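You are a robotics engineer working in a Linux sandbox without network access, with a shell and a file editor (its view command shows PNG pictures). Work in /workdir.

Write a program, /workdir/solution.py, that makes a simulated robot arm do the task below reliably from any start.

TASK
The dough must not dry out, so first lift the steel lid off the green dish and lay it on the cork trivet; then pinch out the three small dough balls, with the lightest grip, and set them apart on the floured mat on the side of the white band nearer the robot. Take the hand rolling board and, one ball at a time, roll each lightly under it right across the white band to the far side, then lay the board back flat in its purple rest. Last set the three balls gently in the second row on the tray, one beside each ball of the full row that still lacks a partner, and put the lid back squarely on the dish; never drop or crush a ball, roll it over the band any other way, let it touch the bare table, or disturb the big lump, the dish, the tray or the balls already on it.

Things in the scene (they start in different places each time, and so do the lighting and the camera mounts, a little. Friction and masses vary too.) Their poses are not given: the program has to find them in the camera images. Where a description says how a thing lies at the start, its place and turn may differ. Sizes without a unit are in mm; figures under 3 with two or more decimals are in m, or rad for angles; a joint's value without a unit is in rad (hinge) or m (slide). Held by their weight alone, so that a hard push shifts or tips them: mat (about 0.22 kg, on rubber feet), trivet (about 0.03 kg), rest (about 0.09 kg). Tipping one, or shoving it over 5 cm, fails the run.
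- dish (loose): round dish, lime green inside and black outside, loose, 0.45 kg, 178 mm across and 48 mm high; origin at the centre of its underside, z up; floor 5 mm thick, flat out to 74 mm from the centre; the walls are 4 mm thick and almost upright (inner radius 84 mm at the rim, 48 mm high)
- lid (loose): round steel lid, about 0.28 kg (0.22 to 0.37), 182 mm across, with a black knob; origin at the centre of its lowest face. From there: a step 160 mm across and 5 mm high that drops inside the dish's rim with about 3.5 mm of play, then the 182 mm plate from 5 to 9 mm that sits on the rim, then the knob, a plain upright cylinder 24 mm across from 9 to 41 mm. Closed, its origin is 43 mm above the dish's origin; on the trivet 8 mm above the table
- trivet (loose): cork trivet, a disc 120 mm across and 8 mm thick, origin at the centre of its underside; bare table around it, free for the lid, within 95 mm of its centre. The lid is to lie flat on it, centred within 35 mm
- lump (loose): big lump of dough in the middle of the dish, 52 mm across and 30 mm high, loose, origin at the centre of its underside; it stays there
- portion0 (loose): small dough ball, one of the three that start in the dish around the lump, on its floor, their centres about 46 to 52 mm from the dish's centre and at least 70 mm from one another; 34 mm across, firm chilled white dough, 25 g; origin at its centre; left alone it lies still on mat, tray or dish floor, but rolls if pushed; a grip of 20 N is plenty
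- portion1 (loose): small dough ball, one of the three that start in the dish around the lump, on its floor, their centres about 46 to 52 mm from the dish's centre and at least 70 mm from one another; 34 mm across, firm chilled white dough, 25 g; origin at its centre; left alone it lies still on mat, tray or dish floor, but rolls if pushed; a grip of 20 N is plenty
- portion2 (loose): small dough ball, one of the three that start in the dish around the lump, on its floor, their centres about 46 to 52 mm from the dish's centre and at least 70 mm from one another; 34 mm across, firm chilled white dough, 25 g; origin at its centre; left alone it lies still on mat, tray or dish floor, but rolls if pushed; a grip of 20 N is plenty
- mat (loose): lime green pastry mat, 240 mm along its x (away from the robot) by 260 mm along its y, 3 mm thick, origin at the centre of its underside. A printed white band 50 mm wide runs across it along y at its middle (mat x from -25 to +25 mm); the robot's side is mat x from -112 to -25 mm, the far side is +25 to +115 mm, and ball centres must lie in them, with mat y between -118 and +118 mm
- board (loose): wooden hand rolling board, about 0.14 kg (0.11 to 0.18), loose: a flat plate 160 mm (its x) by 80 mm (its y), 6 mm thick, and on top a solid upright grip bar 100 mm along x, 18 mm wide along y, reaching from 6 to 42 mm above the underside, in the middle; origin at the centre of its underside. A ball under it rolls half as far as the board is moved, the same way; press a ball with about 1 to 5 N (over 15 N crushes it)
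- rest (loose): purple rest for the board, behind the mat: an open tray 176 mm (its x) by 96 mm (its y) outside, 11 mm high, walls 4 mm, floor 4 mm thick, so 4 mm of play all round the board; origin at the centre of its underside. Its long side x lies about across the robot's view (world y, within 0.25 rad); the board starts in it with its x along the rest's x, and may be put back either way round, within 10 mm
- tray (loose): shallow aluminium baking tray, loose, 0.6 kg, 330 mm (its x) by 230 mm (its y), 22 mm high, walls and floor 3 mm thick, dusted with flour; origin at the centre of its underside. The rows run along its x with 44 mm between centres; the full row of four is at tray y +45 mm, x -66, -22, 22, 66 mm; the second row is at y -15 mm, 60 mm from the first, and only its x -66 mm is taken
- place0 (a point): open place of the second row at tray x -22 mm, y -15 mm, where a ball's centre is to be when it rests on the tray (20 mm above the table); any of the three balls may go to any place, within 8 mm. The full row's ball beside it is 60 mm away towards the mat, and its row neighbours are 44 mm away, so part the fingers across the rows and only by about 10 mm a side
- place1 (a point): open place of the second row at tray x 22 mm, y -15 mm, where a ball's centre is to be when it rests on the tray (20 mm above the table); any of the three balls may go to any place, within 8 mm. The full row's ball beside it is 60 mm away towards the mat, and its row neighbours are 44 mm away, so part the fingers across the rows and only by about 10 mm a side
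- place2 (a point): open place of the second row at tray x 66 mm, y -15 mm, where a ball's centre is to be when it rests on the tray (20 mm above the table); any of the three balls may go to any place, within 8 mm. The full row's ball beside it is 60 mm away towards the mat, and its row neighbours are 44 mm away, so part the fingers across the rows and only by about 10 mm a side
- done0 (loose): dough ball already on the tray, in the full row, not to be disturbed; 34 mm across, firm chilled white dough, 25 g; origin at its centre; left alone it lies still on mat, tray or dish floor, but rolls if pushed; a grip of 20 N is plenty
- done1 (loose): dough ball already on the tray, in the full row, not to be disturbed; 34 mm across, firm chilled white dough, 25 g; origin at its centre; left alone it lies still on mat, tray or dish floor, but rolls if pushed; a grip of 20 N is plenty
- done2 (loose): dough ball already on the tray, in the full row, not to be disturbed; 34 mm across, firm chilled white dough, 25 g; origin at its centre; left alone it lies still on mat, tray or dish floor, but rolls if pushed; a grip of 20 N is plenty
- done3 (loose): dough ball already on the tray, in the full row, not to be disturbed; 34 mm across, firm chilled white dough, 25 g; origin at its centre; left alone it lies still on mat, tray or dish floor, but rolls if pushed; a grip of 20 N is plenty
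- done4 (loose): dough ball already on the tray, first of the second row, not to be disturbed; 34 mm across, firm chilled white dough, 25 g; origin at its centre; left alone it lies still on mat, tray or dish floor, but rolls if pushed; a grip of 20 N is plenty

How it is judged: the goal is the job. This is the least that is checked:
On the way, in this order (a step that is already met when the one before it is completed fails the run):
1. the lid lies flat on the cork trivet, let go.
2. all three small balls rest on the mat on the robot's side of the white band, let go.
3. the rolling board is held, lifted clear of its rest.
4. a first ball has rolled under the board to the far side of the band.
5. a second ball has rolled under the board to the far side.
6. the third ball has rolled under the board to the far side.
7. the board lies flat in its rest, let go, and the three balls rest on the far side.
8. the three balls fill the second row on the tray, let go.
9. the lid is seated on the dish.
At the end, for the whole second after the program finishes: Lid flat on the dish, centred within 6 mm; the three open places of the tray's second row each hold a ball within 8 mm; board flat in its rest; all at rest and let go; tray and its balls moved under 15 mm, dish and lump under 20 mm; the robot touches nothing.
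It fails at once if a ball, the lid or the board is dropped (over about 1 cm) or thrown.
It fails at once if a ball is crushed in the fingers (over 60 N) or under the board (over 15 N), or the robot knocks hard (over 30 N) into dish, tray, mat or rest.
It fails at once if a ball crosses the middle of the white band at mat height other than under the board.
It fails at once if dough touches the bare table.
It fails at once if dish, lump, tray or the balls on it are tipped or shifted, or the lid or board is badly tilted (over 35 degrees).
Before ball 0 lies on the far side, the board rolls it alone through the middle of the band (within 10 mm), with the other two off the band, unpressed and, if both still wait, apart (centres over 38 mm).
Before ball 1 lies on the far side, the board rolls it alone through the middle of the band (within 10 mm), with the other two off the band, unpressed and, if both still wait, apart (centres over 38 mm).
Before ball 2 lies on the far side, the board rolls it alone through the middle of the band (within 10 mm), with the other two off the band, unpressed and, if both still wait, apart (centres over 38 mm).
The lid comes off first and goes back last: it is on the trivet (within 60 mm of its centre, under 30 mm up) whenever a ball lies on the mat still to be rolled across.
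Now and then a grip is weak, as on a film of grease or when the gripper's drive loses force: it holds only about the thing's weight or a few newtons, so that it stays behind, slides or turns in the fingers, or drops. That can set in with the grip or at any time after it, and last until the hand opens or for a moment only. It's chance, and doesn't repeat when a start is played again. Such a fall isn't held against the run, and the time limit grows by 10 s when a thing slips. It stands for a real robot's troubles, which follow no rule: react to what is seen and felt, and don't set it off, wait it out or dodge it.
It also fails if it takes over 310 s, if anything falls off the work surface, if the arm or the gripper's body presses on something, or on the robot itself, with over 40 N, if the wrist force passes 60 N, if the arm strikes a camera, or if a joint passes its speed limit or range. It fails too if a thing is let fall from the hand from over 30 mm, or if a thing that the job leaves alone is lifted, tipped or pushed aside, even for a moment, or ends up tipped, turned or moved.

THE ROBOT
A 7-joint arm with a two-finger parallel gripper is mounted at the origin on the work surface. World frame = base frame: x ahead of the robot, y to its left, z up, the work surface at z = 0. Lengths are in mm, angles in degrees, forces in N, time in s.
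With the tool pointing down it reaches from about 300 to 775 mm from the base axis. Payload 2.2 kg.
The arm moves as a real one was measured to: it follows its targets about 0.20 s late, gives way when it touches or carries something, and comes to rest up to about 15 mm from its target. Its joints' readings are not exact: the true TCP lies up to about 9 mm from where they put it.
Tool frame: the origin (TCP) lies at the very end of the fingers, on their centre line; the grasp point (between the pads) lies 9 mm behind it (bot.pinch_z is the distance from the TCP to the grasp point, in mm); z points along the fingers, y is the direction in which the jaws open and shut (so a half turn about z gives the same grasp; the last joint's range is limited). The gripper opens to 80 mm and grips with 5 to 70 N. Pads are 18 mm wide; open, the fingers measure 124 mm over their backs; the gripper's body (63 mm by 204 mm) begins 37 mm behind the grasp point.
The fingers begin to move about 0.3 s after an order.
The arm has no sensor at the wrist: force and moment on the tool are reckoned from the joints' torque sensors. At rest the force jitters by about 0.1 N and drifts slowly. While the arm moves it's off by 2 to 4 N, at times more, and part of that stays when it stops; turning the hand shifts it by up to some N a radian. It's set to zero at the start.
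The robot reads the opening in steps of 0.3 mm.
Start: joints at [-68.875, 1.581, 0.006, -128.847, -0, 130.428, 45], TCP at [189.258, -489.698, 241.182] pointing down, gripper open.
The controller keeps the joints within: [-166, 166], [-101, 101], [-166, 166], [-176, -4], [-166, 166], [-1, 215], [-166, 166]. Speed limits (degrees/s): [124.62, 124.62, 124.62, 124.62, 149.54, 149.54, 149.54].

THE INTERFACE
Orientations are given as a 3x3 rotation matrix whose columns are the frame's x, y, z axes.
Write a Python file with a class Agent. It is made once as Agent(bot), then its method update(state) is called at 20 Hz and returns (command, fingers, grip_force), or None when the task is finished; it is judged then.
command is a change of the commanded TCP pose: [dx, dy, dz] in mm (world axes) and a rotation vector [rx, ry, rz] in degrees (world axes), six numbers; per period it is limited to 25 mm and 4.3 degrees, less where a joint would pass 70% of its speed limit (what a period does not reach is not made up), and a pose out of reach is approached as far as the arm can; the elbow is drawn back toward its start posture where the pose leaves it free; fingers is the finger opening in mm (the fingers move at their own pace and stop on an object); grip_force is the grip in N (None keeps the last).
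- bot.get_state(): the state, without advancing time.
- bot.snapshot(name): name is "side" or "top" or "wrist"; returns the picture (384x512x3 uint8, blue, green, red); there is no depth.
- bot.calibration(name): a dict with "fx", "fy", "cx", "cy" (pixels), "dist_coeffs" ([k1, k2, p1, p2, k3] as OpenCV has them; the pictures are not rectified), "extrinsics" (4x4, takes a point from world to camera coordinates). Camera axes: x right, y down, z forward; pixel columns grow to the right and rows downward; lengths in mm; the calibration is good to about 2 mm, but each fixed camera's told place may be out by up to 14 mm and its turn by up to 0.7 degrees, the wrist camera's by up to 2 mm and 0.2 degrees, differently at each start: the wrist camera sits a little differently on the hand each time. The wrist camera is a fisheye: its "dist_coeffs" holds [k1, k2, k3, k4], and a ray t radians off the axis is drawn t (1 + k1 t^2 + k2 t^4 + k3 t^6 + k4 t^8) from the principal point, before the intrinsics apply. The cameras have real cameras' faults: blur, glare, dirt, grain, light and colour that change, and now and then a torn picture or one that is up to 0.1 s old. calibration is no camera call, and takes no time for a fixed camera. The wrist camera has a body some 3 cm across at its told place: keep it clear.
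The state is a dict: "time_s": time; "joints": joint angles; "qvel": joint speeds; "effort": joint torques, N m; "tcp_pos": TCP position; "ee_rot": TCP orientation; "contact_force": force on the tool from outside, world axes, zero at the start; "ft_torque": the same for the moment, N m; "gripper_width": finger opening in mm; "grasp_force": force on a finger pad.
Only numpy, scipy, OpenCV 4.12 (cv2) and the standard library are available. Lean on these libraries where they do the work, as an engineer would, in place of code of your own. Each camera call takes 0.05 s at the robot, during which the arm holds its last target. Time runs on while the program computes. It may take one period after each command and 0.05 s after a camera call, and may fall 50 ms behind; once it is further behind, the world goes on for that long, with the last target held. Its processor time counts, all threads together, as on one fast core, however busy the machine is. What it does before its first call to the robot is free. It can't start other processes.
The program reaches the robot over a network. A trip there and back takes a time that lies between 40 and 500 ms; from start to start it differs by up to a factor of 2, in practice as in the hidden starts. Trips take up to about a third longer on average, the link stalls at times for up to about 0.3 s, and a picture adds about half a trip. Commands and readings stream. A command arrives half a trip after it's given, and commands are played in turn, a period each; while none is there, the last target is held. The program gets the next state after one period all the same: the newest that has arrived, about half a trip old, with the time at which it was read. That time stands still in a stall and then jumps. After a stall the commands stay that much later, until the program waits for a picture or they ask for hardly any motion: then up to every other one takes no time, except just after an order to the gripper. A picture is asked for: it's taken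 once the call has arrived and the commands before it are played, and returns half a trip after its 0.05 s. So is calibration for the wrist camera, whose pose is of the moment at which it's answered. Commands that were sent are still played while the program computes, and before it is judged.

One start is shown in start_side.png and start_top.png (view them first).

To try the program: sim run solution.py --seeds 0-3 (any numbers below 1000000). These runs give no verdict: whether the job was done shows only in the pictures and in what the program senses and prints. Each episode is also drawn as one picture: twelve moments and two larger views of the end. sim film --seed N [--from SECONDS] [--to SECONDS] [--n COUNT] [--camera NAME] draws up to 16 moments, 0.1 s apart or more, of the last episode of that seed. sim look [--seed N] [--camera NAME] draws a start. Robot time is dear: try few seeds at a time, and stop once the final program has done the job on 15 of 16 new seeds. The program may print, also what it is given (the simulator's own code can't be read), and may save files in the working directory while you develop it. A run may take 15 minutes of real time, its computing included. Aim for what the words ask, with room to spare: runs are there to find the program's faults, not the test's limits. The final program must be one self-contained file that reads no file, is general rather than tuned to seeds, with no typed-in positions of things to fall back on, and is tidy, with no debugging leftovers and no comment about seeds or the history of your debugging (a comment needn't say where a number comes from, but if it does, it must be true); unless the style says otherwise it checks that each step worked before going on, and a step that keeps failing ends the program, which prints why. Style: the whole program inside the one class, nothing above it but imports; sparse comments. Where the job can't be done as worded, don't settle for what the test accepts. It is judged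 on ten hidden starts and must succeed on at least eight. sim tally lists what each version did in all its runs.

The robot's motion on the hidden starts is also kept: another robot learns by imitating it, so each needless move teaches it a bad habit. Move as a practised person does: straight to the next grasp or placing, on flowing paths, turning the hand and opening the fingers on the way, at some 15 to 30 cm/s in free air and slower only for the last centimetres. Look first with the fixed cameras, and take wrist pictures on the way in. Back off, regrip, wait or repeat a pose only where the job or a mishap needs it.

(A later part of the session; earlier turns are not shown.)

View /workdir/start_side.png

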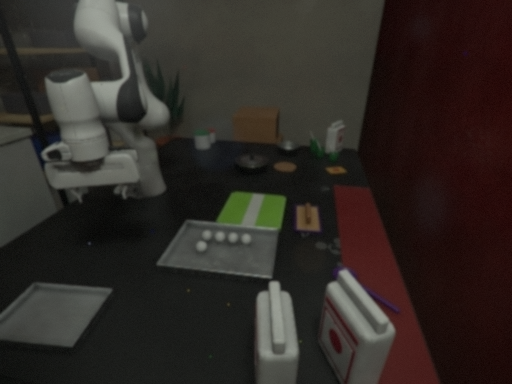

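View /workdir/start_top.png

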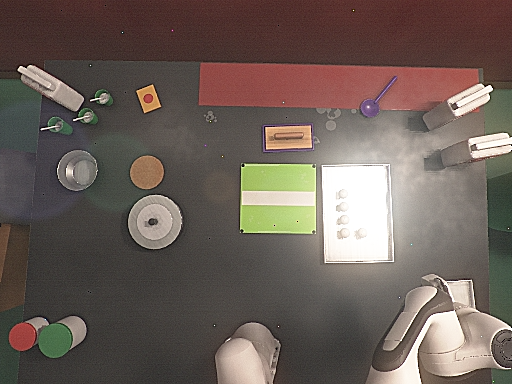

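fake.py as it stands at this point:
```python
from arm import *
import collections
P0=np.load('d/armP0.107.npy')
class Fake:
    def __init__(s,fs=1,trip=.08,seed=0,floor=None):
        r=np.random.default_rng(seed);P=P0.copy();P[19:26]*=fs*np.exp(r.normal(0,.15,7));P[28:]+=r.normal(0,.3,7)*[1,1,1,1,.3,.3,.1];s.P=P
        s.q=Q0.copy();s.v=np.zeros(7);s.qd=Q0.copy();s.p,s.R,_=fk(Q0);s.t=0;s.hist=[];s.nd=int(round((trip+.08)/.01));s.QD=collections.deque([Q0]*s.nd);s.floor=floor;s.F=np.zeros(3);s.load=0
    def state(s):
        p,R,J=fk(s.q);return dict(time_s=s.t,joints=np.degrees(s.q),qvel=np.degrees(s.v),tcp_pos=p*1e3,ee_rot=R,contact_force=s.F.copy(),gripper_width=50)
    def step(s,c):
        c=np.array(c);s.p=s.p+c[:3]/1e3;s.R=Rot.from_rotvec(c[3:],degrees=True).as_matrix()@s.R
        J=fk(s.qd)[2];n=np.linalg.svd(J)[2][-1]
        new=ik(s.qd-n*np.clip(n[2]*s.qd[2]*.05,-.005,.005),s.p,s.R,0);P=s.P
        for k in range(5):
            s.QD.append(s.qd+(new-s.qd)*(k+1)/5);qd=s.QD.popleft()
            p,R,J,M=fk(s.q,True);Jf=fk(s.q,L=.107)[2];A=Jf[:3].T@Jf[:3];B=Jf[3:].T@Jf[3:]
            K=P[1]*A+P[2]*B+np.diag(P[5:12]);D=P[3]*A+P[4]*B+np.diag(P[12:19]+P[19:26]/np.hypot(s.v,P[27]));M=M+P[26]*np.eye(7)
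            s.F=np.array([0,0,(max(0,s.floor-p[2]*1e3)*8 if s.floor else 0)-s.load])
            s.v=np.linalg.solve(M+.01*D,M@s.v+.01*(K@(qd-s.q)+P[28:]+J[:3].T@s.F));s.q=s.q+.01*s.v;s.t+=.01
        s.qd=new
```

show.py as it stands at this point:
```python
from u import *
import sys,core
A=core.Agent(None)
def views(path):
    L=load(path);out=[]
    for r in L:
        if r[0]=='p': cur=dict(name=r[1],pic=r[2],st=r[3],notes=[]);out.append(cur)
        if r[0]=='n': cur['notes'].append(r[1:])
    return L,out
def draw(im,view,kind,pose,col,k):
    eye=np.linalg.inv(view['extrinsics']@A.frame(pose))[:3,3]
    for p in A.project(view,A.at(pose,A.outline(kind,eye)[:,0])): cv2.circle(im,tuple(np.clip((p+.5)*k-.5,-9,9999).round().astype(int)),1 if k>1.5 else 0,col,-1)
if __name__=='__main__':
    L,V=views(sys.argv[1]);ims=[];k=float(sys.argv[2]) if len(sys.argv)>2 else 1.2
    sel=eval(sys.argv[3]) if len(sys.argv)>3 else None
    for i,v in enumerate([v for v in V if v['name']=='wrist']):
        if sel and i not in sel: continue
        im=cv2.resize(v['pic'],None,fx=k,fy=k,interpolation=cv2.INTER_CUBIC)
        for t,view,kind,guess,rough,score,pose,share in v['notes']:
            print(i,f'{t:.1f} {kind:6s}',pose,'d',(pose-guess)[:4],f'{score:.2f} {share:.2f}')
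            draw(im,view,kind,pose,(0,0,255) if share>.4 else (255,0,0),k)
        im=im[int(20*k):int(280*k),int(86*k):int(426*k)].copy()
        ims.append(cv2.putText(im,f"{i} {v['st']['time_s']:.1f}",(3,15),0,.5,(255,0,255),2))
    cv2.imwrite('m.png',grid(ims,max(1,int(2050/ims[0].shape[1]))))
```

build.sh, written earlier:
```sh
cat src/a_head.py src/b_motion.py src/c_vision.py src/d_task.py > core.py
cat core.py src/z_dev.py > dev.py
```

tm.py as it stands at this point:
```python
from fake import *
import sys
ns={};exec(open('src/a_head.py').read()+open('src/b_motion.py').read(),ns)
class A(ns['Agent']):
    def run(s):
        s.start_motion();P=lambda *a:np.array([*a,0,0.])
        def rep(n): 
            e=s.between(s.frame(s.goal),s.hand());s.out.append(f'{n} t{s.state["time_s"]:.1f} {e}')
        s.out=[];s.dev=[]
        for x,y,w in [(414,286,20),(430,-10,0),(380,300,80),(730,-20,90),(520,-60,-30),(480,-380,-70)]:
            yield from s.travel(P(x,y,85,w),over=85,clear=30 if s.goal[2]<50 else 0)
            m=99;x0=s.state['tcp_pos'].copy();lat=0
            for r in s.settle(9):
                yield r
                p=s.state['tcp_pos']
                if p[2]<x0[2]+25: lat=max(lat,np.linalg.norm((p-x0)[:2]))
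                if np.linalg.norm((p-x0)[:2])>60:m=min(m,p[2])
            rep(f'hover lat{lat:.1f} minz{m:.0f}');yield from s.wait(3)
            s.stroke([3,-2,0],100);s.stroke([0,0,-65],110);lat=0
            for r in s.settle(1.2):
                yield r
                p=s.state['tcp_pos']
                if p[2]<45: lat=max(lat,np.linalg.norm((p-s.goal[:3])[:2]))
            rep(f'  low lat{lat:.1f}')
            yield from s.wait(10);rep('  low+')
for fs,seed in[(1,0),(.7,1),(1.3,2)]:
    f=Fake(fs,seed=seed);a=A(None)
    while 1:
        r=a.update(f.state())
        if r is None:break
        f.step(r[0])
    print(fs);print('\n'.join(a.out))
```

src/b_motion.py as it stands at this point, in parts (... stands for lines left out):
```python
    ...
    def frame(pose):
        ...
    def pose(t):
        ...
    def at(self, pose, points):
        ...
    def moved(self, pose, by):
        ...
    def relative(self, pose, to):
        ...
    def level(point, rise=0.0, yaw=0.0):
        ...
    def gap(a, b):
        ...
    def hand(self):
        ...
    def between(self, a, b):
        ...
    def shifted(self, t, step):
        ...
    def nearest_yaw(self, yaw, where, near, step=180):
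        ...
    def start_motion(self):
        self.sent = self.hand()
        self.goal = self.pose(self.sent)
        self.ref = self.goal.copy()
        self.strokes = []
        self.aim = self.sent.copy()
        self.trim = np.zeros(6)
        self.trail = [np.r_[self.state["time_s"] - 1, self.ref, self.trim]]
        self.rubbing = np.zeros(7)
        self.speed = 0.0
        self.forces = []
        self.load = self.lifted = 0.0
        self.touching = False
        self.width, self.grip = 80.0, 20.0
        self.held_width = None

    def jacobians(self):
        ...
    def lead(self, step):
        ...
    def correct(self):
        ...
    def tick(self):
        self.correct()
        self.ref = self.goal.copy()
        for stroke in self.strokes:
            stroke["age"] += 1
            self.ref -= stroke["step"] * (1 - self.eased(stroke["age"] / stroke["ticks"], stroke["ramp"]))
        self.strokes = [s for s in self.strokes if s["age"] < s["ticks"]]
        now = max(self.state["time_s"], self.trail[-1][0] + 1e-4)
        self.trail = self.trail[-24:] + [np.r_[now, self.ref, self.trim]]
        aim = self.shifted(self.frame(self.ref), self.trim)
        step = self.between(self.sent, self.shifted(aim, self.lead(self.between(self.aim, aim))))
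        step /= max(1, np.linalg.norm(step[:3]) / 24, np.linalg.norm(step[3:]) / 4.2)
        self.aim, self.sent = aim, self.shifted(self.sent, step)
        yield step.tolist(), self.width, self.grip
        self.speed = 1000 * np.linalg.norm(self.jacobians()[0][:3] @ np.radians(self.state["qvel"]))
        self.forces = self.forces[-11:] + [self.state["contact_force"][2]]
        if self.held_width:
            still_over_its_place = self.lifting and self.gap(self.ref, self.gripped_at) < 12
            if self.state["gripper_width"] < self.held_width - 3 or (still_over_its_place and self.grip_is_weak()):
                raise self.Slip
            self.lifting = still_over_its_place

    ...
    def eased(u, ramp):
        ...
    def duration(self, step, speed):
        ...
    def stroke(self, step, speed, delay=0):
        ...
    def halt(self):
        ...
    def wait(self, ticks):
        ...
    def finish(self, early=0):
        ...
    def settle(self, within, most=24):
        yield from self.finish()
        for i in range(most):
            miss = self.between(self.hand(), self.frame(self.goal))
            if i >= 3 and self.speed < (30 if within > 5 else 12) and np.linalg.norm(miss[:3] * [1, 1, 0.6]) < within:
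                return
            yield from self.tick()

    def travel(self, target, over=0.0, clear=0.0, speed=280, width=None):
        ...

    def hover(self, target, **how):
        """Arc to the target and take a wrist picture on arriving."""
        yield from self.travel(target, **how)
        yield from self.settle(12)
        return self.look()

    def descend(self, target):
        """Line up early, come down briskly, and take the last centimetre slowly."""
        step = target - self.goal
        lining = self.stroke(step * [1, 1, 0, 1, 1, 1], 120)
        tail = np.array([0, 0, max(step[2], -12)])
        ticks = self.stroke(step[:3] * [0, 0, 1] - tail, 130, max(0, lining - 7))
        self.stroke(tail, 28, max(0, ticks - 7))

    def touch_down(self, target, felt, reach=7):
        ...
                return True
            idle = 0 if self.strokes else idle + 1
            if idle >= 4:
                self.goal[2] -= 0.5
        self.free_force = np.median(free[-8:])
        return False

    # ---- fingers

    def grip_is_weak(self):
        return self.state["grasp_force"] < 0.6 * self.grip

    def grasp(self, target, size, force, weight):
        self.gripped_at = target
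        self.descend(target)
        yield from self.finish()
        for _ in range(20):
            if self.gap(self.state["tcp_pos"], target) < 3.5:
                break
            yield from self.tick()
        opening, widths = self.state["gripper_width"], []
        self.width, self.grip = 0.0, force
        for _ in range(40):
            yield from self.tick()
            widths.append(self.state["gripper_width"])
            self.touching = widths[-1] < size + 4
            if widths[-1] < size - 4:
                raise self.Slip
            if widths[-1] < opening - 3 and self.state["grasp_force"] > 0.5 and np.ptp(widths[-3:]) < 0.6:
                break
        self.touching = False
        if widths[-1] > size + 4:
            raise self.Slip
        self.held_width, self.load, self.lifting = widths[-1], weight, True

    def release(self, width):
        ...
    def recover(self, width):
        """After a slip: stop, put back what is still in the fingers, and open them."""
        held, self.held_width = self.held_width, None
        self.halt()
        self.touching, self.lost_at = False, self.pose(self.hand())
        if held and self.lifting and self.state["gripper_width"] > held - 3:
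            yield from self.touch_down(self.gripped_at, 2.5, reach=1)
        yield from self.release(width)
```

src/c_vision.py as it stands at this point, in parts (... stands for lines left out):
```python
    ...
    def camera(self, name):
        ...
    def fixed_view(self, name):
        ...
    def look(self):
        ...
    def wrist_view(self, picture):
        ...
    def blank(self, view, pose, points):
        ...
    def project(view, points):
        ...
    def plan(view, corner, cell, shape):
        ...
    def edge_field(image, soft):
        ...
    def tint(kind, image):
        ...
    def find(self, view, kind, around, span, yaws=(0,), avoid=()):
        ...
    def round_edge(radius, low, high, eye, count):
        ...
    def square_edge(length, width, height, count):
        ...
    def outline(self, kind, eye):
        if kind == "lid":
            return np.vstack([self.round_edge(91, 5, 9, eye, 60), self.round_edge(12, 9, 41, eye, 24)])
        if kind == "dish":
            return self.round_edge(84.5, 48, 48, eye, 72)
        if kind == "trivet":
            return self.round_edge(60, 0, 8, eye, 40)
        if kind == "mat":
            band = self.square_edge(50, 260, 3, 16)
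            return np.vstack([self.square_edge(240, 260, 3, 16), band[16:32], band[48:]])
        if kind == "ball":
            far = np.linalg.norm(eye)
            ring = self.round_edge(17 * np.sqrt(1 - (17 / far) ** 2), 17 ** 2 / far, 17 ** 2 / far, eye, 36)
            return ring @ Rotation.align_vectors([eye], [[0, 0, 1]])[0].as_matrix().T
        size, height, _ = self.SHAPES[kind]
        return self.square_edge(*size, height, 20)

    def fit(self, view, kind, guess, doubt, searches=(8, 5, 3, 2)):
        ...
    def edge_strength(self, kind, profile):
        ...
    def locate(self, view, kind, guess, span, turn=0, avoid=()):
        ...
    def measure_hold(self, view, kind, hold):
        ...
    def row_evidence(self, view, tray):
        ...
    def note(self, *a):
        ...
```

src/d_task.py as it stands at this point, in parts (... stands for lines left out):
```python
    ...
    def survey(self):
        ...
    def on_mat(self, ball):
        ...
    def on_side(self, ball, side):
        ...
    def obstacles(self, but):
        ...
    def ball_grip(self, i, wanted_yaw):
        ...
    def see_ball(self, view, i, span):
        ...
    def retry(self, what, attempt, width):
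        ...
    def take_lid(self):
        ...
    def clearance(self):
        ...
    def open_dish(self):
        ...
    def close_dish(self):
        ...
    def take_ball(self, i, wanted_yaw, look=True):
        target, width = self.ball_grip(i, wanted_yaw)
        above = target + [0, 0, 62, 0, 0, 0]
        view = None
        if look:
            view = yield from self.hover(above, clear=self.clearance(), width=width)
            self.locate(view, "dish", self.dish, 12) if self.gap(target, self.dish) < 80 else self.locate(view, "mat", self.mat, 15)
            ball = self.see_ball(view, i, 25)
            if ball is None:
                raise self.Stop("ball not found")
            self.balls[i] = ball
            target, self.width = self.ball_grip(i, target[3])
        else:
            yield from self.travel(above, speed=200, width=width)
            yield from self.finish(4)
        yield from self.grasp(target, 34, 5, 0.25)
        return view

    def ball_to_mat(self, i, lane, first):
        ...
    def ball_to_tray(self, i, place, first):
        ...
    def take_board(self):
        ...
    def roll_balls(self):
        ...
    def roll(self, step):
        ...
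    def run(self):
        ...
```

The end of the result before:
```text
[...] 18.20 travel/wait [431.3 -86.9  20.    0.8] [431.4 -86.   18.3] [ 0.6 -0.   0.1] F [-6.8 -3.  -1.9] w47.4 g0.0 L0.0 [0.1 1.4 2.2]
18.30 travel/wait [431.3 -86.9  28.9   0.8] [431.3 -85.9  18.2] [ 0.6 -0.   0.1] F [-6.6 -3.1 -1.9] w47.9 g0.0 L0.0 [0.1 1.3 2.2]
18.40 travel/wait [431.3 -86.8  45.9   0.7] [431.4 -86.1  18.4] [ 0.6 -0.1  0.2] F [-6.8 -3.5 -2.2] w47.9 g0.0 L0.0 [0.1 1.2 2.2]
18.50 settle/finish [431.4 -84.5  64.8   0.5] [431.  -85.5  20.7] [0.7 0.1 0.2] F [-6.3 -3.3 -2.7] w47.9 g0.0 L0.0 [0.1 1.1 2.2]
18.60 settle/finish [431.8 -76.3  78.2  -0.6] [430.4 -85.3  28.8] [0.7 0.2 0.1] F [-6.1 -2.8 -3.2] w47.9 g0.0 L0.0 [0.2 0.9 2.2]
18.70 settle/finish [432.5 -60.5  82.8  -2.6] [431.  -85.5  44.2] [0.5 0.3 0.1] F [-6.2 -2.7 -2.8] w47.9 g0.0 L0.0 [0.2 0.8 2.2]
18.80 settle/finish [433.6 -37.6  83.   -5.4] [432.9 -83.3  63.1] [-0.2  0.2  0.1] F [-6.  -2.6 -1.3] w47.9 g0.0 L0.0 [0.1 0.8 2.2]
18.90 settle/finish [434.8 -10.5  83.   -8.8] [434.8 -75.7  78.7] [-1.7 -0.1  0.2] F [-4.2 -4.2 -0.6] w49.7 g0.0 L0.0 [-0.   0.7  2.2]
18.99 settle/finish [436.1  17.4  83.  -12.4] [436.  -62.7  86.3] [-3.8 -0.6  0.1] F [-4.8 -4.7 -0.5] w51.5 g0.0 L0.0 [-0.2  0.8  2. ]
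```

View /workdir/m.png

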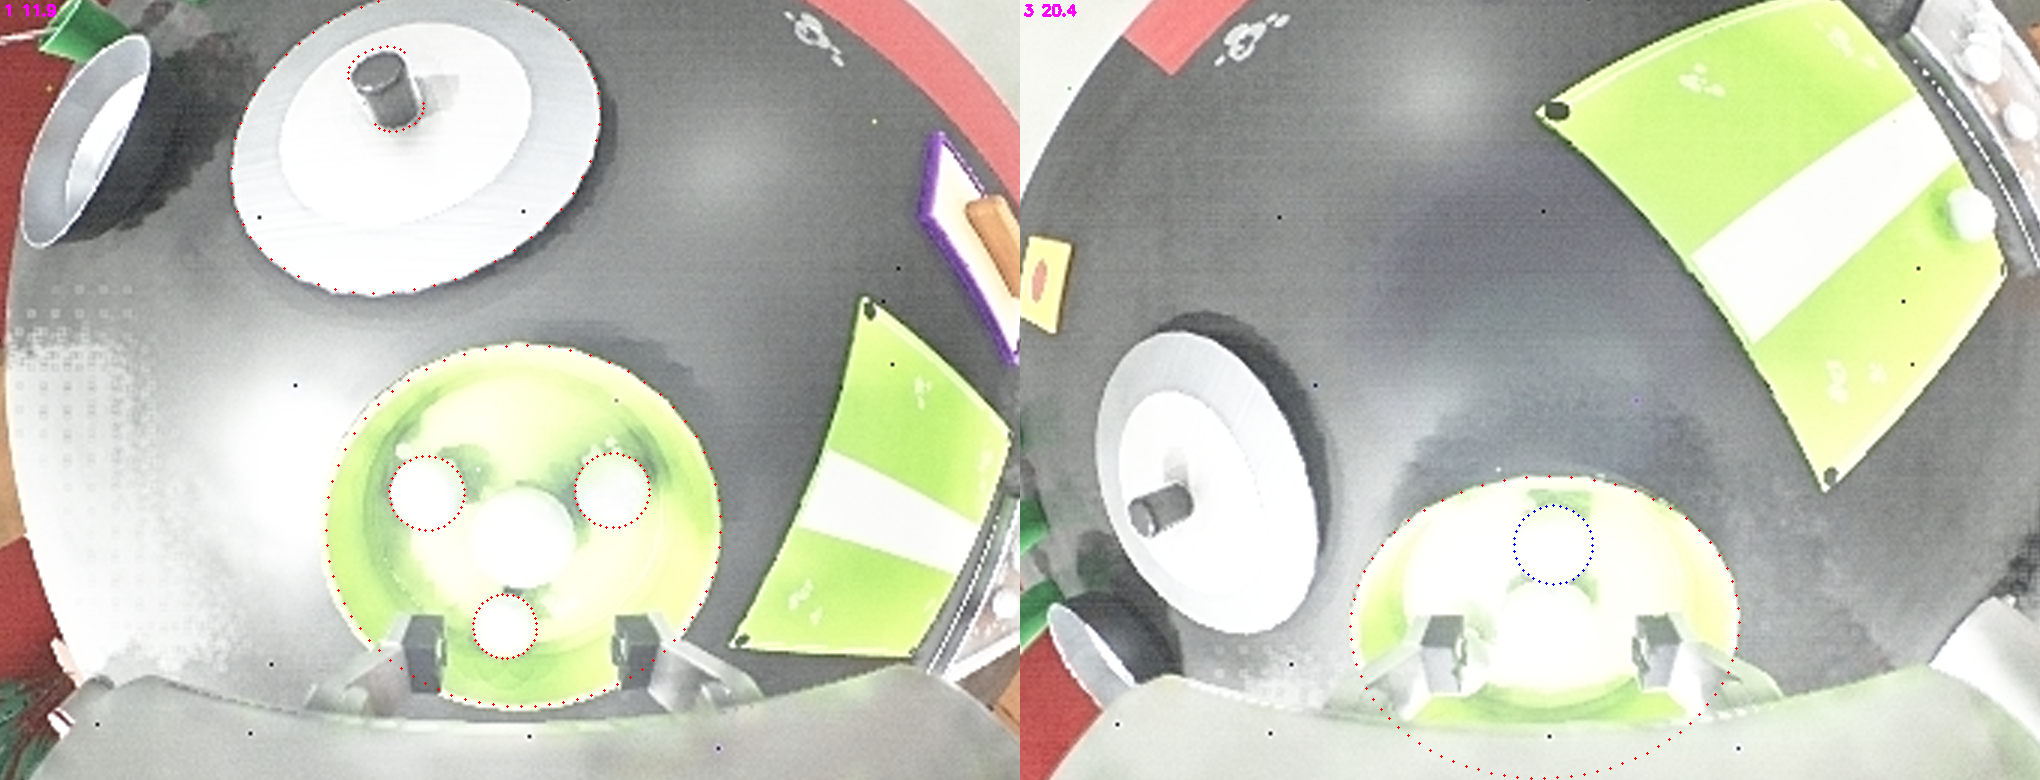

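```bash
cd /workdir; python3 - <<'E'
s=open('src/b_motion.py').read()
a=s.index('    def descend');b=s.index('    # ---- fingers')
s=s[:a]+'''    def descend(self, target, speed=130):
        """Line up early and come down; returns the ticks that takes."""
        step = target - self.goal
        lining = self.stroke(step * [1, 1, 0, 1, 1, 1], 120)
        return self.stroke([0, 0, step[2]], speed, max(0, lining - 7))

    def touch_down(self, target, reach=6):
        """Lower the held thing until its support stops it; returns how far above target that was."""
        self.lifting = False
        braking = self.descend(target + [0, 0, 12, 0, 0, 0]) - 6 if self.goal[2] > target[2] + 14 else 0
        creep, forces = 0.0, []
        while self.goal[2] > target[2] - reach - 4 or self.strokes:
            braking -= 1
            if braking < 0:
                creep = min(creep + 0.25, np.interp(self.ref[2] - target[2], [3, 10], [0.7, 1.3]))
                self.goal[2] -= creep
            yield from self.tick()
            above = self.state["tcp_pos"][2] - target[2]
            forces.append(self.state["contact_force"][2])
            self.touching = above < 3
            self.free_force = np.percentile(forces[-12:], 30)
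            stalled = self.velocity[2] > -5 and self.state["tcp_pos"][2] > self.ref[2] + 3
            if len(forces) > 8 and stalled and forces[-1] > self.free_force + (1.4 if above < 6 else 3.5):
                break
        self.halt()
        self.goal[2] = self.state["tcp_pos"][2] - 1
        self.touching = True
        return self.state["tcp_pos"][2] - target[2]

'''+s[b:]
s=s.replace('''        self.speed = 1000 * np.linalg.norm(self.jacobians()[0][:3] @ np.radians(self.state["qvel"]))
        self.forces = self.forces[-11:] + [self.state["contact_force"][2]]
''','''        self.velocity = 1000 * self.jacobians()[0][:3] @ np.radians(self.state["qvel"])
        self.forces = self.forces[-2:] + [self.state["contact_force"][2]]
''').replace("self.speed < (30","np.linalg.norm(self.velocity) < (30").replace("        self.speed = 0.0\n","")
s=s.replace('''        self.gripped_at = target
        self.descend(target)
''','''        self.gripped_at = target
        ticks = self.descend(target + [0, 0, 10, 0, 0, 0])
        self.stroke([0, 0, -10], 30, max(0, ticks - 7))
''').replace("yield from self.touch_down(self.gripped_at, 2.5, reach=1)","yield from self.touch_down(self.gripped_at, reach=1)")
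open('src/b_motion.py','w').write(s)
s=open('src/c_vision.py').read()
s=s.replace('round_edge(84.5,','round_edge(88,').replace('round_edge(12, 9, 41','round_edge(12, 12, 41').replace('(top > 5)','(top > 3.5)')
open('src/c_vision.py','w').write(s)
s=open('src/a_head.py').read().replace('(169,)','(176,)');open('src/a_head.py','w').write(s)
s=open('src/d_task.py').read()
import re
s=re.sub(r'(touch_down\(.*), [\d.]+\)\n',r'\1)\n',s)
s=re.sub(r'print\("touch", r,.*','print("touch", round(r, 1))',s)
s=s.replace('''            self.locate(view, "dish", self.dish, 12) if self.gap(target, self.dish) < 80 else self.locate(view, "mat", self.mat, 15)
            ball = self.see_ball(view, i, 25)
            if ball is None:
                raise self.Stop("ball not found")
            self.balls[i] = ball
''','''            self.locate(view, "dish", self.dish, 12) if self.gap(target, self.dish) < 80 else self.locate(view, "mat", self.mat, 15)
            ball = self.see_ball(view, i, 25)
            if ball is not None:
                self.balls[i] = ball
''')
open('src/d_task.py','w').write(s)
E
cat > tm4.py <<'E'
from fake import *
ns={};exec(open('src/a_head.py').read()+open('src/b_motion.py').read(),ns)
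class A(ns['Agent']):
    def run(s):
        s.start_motion();P=lambda *a:np.array([*a,0,0.])
        for x,y,w,dz,h in [(414,286,20,0,55),(430,-10,0,3,22),(380,300,80,-3,55),(730,-20,90,2,35),(520,-60,-30,10,55),(480,-380,-70,-2,55)]:
            f.floor=20+dz
            yield from s.travel(P(x,y,20+h,w),over=85,clear=30 if s.goal[2]<50 else 0)
            yield from s.settle(12);t=f.t;s.pk=0
            r=yield from s.touch_down(P(x,y,20,w));t=f.t-t
            e=s.state['tcp_pos'][:2]-[x,y]
            yield from s.wait(8);s.touching=False
            print(dz,f'{r:.1f} t{t:.2f} peak{s.pk:.1f} end{f.F[2]:.1f}',e,s.state['tcp_pos'][2]-f.floor)
for fs,seed in[(1,0),(.75,1),(1.25,2)]:
    f=Fake(fs,seed=seed);a=A(None);a.pk=0
    while 1:
        r=a.update(f.state())
        if r is None:break
        f.step(r[0]);a.pk=max(a.pk,f.F[2])
E
python3 tm4.py
```

```text
0 -0.5 t1.55 peak3.5 end0.0 [ 1.3 -0. ] 0.26769471699849134
3 2.5 t1.05 peak4.1 end0.0 [-0.3  1.1] 0.03972201409018439
-3 -3.5 t1.70 peak4.0 end0.0 [ 0.8 -1.2] 0.017009433506341765
2 1.7 t1.00 peak2.5 end0.0 [-1.7  0.1] -0.00356426247073216
10 8.2 t0.95 peak16.4 end1.6 [-0.3 -0.3] -0.263966879180316
-2 -2.4 t1.60 peak3.5 end0.1 [0.9 0.8] -0.0262033678310587
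0 -0.3 t1.40 peak2.7 end0.0 [1.2 0.3] -0.010389168020218165
3 2.5 t1.05 peak4.5 end0.0 [0.2 0.6] 0.10646893412737768
-3 -3.5 t1.65 peak3.9 end1.0 [ 0.9 -0.7] -0.13972292276330478
2 1.8 t1.00 peak2.4 end0.0 [-0.2  0.5] 0.12854632903452057
10 8.8 t0.95 peak16.6 end3.8 [ 3.6 -1.5] -0.4787068214482666
-2 -2.4 t1.55 peak3.2 end0.9 [1.3 0.4] -0.1433143104608412
0 -0.4 t1.50 peak3.2 end0.7 [1.9 0.4] -0.11591193772729014
3 2.4 t1.05 peak4.5 end0.6 [-0.1  0.3] -0.08032364582608764
-3 -3.5 t1.70 peak4.0 end0.6 [ 0.6 -1.4] -0.07770674284011747
2 1.8 t1.20 peak2.1 end0.0 [-1.4 -0.1] 0.21662203011090497
10 8.0 t0.95 peak16.8 end2.6 [-0.7  0.3] -0.36813008573230377
-2 -2.4 t1.65 peak3.5 end0.3 [2.1 1.9] -0.04746829945774422
```

```bash
cd /workdir; sh build.sh; time sim run dev.py --seeds 0 | tee last.txt; python3 show.py $(grep -o 'd/r[0-9]*.pkl' last.txt)
```

View /workdir/m.png

```text
seed 0: ran (111.25 s, 0.26 s of it while the program computed)
  peaks (forces smoothed over 0.04 s; joint_speed as a share of its limit): {'wrist_N': 4.71, 'joint_speed': 0.54}
  printed:
    LOG d/r16226112.pkl
    [480.1  -9.7   0.    0.8   0.    0. ] [717.1 -21.6   0.   78.    0.    0. ] [600. 384.   0.   0.   0.   0.] [ 477.3 -357.7    0.   -75.4    0.     0. ] [415. 285.  43.   0.   0.   0.] 0.7813455
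    touch 2.5
    votes 1.0135396
    touch -2.7
    touch -4.6
    touch -4.1
    slipped: roll the balls across
    hold [-1.9  0.8 13.3  0.1 -0.9 -0.3]
    touch -2.4
    hold [-1.4  0.2 15.3  0.7  0.3 -0.4]
    touch -2.3
    hold [-1.3  0.6 13.8  0.  -0.4 -0. ]
    touch -1.7
    hold [-2.2  0.5 13.  -0.1 -0.9  0.2]
    touch -0.4
    slipped: set a ball on the tray
    touch -4.5
    touch -6.5
    touch -6.5
    hold [ 3.8  1.1 14.9  0.   0.4  0.7]
    touch 1.9
    lid [-0.3 -2.  -0.6  0.   0.   0. ]
seed 0 drawn, picture: /workdir/pics/film_5_0.png
1 run
0 4.5 lid    [411.  279.8  44.9  14.5   0.    0. ] d [-4.  -5.2  1.9  0. ] 0.51 0.73
0 4.5 trivet [599.  383.7   4.    0.    0.    0. ] d [3.  4.9 2.1 0. ] 1.04 0.97
1 11.5 lid    [596.6 387.1  13.7  14.5   0.    0. ] d [-2.4  3.5  3.8  0. ] 0.92 0.82
1 11.5 dish   [410.5 278.9   1.5   0.    0.    0. ] d [-0.5 -0.9 -0.5  0. ] 0.59 0.89
1 11.5 ball   [356.9 274.7  23.6   0.    0.    0. ] d [-53.6  -4.2   0.1   0. ] 0.92 0.94
1 11.5 ball   [422.3 329.8  23.5   0.    0.    0. ] d [11.8 50.9 -0.   0. ] 0.90 0.72
1 11.5 ball   [446.4 245.2  23.5   0.    0.    0. ] d [ 35.9 -33.7   0.1   0. ] 0.75 0.89
2 16.1 mat    [476.2 -13.    4.3   2.5  -0.3  -0.3] d [0.1 1.9 2.3 1.7] 0.93 0.84
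2 16.1 tray   [ 486.9 -358.3    8.5  -73.7   -0.8    0.2] d [13.6  4.6  6.6  1.7] 0.65 1.00
3 20.8 dish   [405.6 277.6 -10.7   0.    0.    0. ] d [ -4.9  -1.3 -12.2   0. ] 0.10 0.39
3 20.8 ball   [434.5 265.8  23.6   0.    0.    0. ] d [-11.8  20.6   0.    0. ] 0.19 0.14
4 29.1 dish   [411.9 282.1   4.4   0.    0.    0. ] d [1.5 3.1 2.9 0. ] 0.45 1.00
4 29.1 ball   [424.9 326.5  23.6   0.    0.    0. ] d [ 2.6 -3.3  0.1  0. ] 0.89 1.00
5 37.4 board  [712.  -24.4  10.3  80.4   0.    0. ] d [-1.   2.3  4.4  2.4] 0.80 1.00
5 37.4 rest   [712.1 -25.    8.9  80.3   0.    0. ] d [ 0.1 -0.5  2.5 -0.1] 0.72 1.00
5 37.4 ball   [442.3 -67.   24.4   0.    0.    0. ] d [11.1 19.9  0.   0. ] 0.02 0.42
5 37.4 ball   [427.9  48.3  23.6   0.    0.    0. ] d [ 3.  -8.7  0.   0. ] 0.16 0.33
5 37.4 ball   [426.1 -25.1  24.    0.    0.    0. ] d [ -2.  -10.1   0.    0. ] 0.24 0.70
6 41.5 board  [711.3 -25.9   8.1  80.5   0.    0. ] d [-0.8 -0.9 -4.8  0.3] 1.06 1.00
6 41.5 rest   [709.9 -25.3   7.5  80.2   0.    0. ] d [-1.3  0.6  3.4 -0.4] 0.89 0.98
6 41.5 ball   [435.7 -88.4  24.4   0.    0.    0. ] d [ 4.5 -1.5  0.   0. ] 0.14 0.00
6 41.5 ball   [422.2  48.9  23.6   0.    0.    0. ] d [-2.7 -8.  -0.   0. ] 0.38 0.81
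6 41.5 ball   [424.8 -24.1  24.    0.    0.    0. ] d [-3.3 -9.1  0.   0. ] 0.46 0.67
7 45.9 board  [379.4 -88.2  64.1   2.    0.4   0.2] d [ 1.7 -0.6  0.7 -0.1] 0.00 0.93
7 45.9 ball   [425.1  56.   23.6   0.    0.    0. ] d [ 0.2 -0.9  0.   0. ] 0.33 0.56
7 45.9 ball   [425.8 -16.5  24.    0.    0.    0. ] d [-2.2 -1.5 -0.   0. ] 0.30 0.36
8 52.4 board  [376.7 -17.6  62.2   2.   -0.7  -0. ] d [ 1.5 -0.  -1.2 -0.7] 0.00 0.91
8 52.4 ball   [537.4 -77.4  25.1   0.    0.    0. ] d [2.3 4.9 0.1 0. ] 0.87 1.00
8 52.4 ball   [426.3  58.1  23.6   0.    0.    0. ] d [ 1.3  1.2 -0.   0. ] 0.30 0.44
9 58.7 board  [372.6  55.4  62.7   2.5   0.2  -0.2] d [ 1.3 -0.5  0.3  0. ] 0.00 0.72
9 58.7 board  [372.6  55.4  62.7   2.4   0.2  -0.2] d [ 1.2 -0.5 10.2 -0. ] 0.00 0.77
9 58.7 board  [372.5  55.4  62.7   2.5   0.2  -0.2] d [ 6.8 -0.3  3.7  0.1] 0.00 0.72
9 58.7 board  [372.6  55.4  62.5   2.4   0.   -0.2] d [-4.3 -0.8  3.5 -0.1] 0.00 0.77
9 58.7 ball   [538.7 -77.   25.1   0.    0.    0. ] d [3.5 5.3 0.1 0. ] 0.64 1.00
9 58.7 ball   [530.7  -6.1  26.3   0.    0.    0. ] d [-1.3  4.3  1.7  0. ] 0.65 1.00
10 65.2 board  [711.2 -25.5  41.9  80.1   0.4  -0.1] d [0.9 1.8 1.  0.1] 0.00 1.00
10 65.2 ball   [553.3 -60.5  25.    0.    0.    0. ] d [18.2 21.9  0.   0. ] 0.05 0.22
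10 65.2 ball   [553.4  55.5  24.2   0.    0.    0. ] d [24.6 -6.  -0.   0. ] 0.34 0.06
10 65.2 ball   [542.5 -17.   24.6   0.    0.    0. ] d [10.5 -6.6  0.   0. ] 0.36 0.14
11 70.8 mat    [476.2 -17.6   4.3   2.   -0.3  -0.4] d [ 0.  -4.6 -0.  -0.5] 0.50 0.72
11 70.8 ball   [533.5 -81.8  25.    0.    0.    0. ] d [-1.6  0.6  0.   0. ] 0.29 0.50
11 72.4 tray   [ 483.4 -363.    10.4  -74.3   -0.8   -0.1] d [10.1 -0.2  8.4  1.1] 0.68 1.00
11 72.4 board  [696.8 -27.   29.6  80.7   0.    0. ] d [-14.5  -1.1  21.5   0.2] 0.81 1.00
11 72.4 ball   [516.8  49.5  24.2   0.    0.    0. ] d [-12. -12.   0.   0.] 0.00 0.00
11 72.4 ball   [526.6 -13.9  24.6   0.    0.    0. ] d [-5.3 -3.5  0.   0. ] 0.17 0.32
12 74.7 mat    [472.6 -19.1   3.1   2.3  -0.1  -0.4] d [-3.6 -6.1 -1.2 -0.2] 0.53 0.72
12 74.7 ball   [530.6 -82.6  25.    0.    0.    0. ] d [-3.  -0.8  0.   0. ] 0.31 0.58
12 76.3 tray   [ 482.8 -364.2   10.9  -73.7   -0.9   -0.2] d [ 9.4 -1.4  9.   1.7] 0.66 1.00
12 76.3 board  [694.3 -26.3  26.9  81.2   0.    0. ] d [-17.   -0.4  18.8   0.7] 0.93 0.98
12 76.3 ball   [516.8  49.5  24.2   0.    0.    0. ] d [-12. -12.   0.   0.] 0.00 0.00
12 76.3 ball   [524.2 -15.5  24.6   0.    0.    0. ] d [-7.8 -5.1  0.   0. ] 0.20 0.38
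13 78.5 tray   [ 476.8 -366.8    9.1  -73.5   -0.8    0.2] d [ 3.4 -3.9  7.2  1.9] 0.63 1.00
14 83.9 mat    [480.7 -17.8   2.6   2.1  -0.5  -0.4] d [ 4.5 -4.9 -1.7 -0.4] 0.80 0.79
14 83.9 ball   [531.7 -13.3  24.6   0.    0.    0. ] d [-0.3 -2.9 -0.   0. ] 0.26 0.28
14 85.5 tray   [ 489.9 -360.8    9.5  -74.    -0.6    0.4] d [13.2  6.   0.4 -0.5] 0.73 1.00
14 85.5 board  [714.7 -18.7   7.7  81.1   0.    0. ] d [ 3.5  7.2 -0.4  0.5] 0.95 0.91
14 85.5 ball   [ 470.9 -336.7   28.8    0.     0.     0. ] d [14.9 13.  -0.   0. ] 0.35 0.08
14 85.5 ball   [530.8  58.7  24.2   0.    0.    0. ] d [ 2.  -2.8  0.   0. ] 0.18 0.44
15 93.0 mat    [479.1 -15.5   5.1   2.3  -0.8  -0.5] d [ 2.9 -2.5  0.8 -0.2] 1.09 0.85
15 93.0 ball   [529.4  63.2  24.2   0.    0.    0. ] d [ 0.6  1.7 -0.   0. ] 0.28 0.36
15 94.6 tray   [ 487.1 -358.3   10.1  -74.4   -0.5    0.1] d [10.3  8.5  1.  -0.8] 0.56 0.91
15 94.6 board  [714.7 -16.4  10.6  81.7   0.    0. ] d [3.4 9.5 2.5 1.2] 1.00 0.80
15 94.6 ball   [ 466.3 -353.5   28.8    0.     0.     0. ] d [10.3 -3.8 -0.   0. ] 0.23 0.00
15 94.6 ball   [ 466.  -379.7   29.4    0.     0.     0. ] d [-2.5 12.2 -0.   0. ] 0.12 0.00
16 103.6 lid    [600.4 378.5  11.8  14.5   0.    0. ] d [ 1.4 -5.2  1.9  0. ] 0.59 0.65
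17 107.2 lid    [406.6 276.5  68.4  14.8  -0.3  -0.7] d [-3.2 -2.2  2.1  0. ] 0.00 0.69
17 107.2 lid    [409.1 275.7  57.1  14.8   2.9  -9.3] d [-0.7 -2.9  0.8  0. ] 0.00 0.60
17 107.2 lid    [406.6 276.5  68.4  14.8  -0.1  -0.7] d [ 2.8 -0.6  5.4  0. ] 0.00 0.71
17 107.2 lid    [406.6 276.5  68.4  14.8  -0.2  -0.7] d [-9.3 -3.7  5.5  0. ] 0.00 0.71
18 109.9 lid    [410.7 277.8  44.3  14.5   0.    0. ] d [-0.3 -2.  -0.6  0. ] 0.66 0.71

real	2m25.607s
user	0m0.037s
sys	0m0.011s
```

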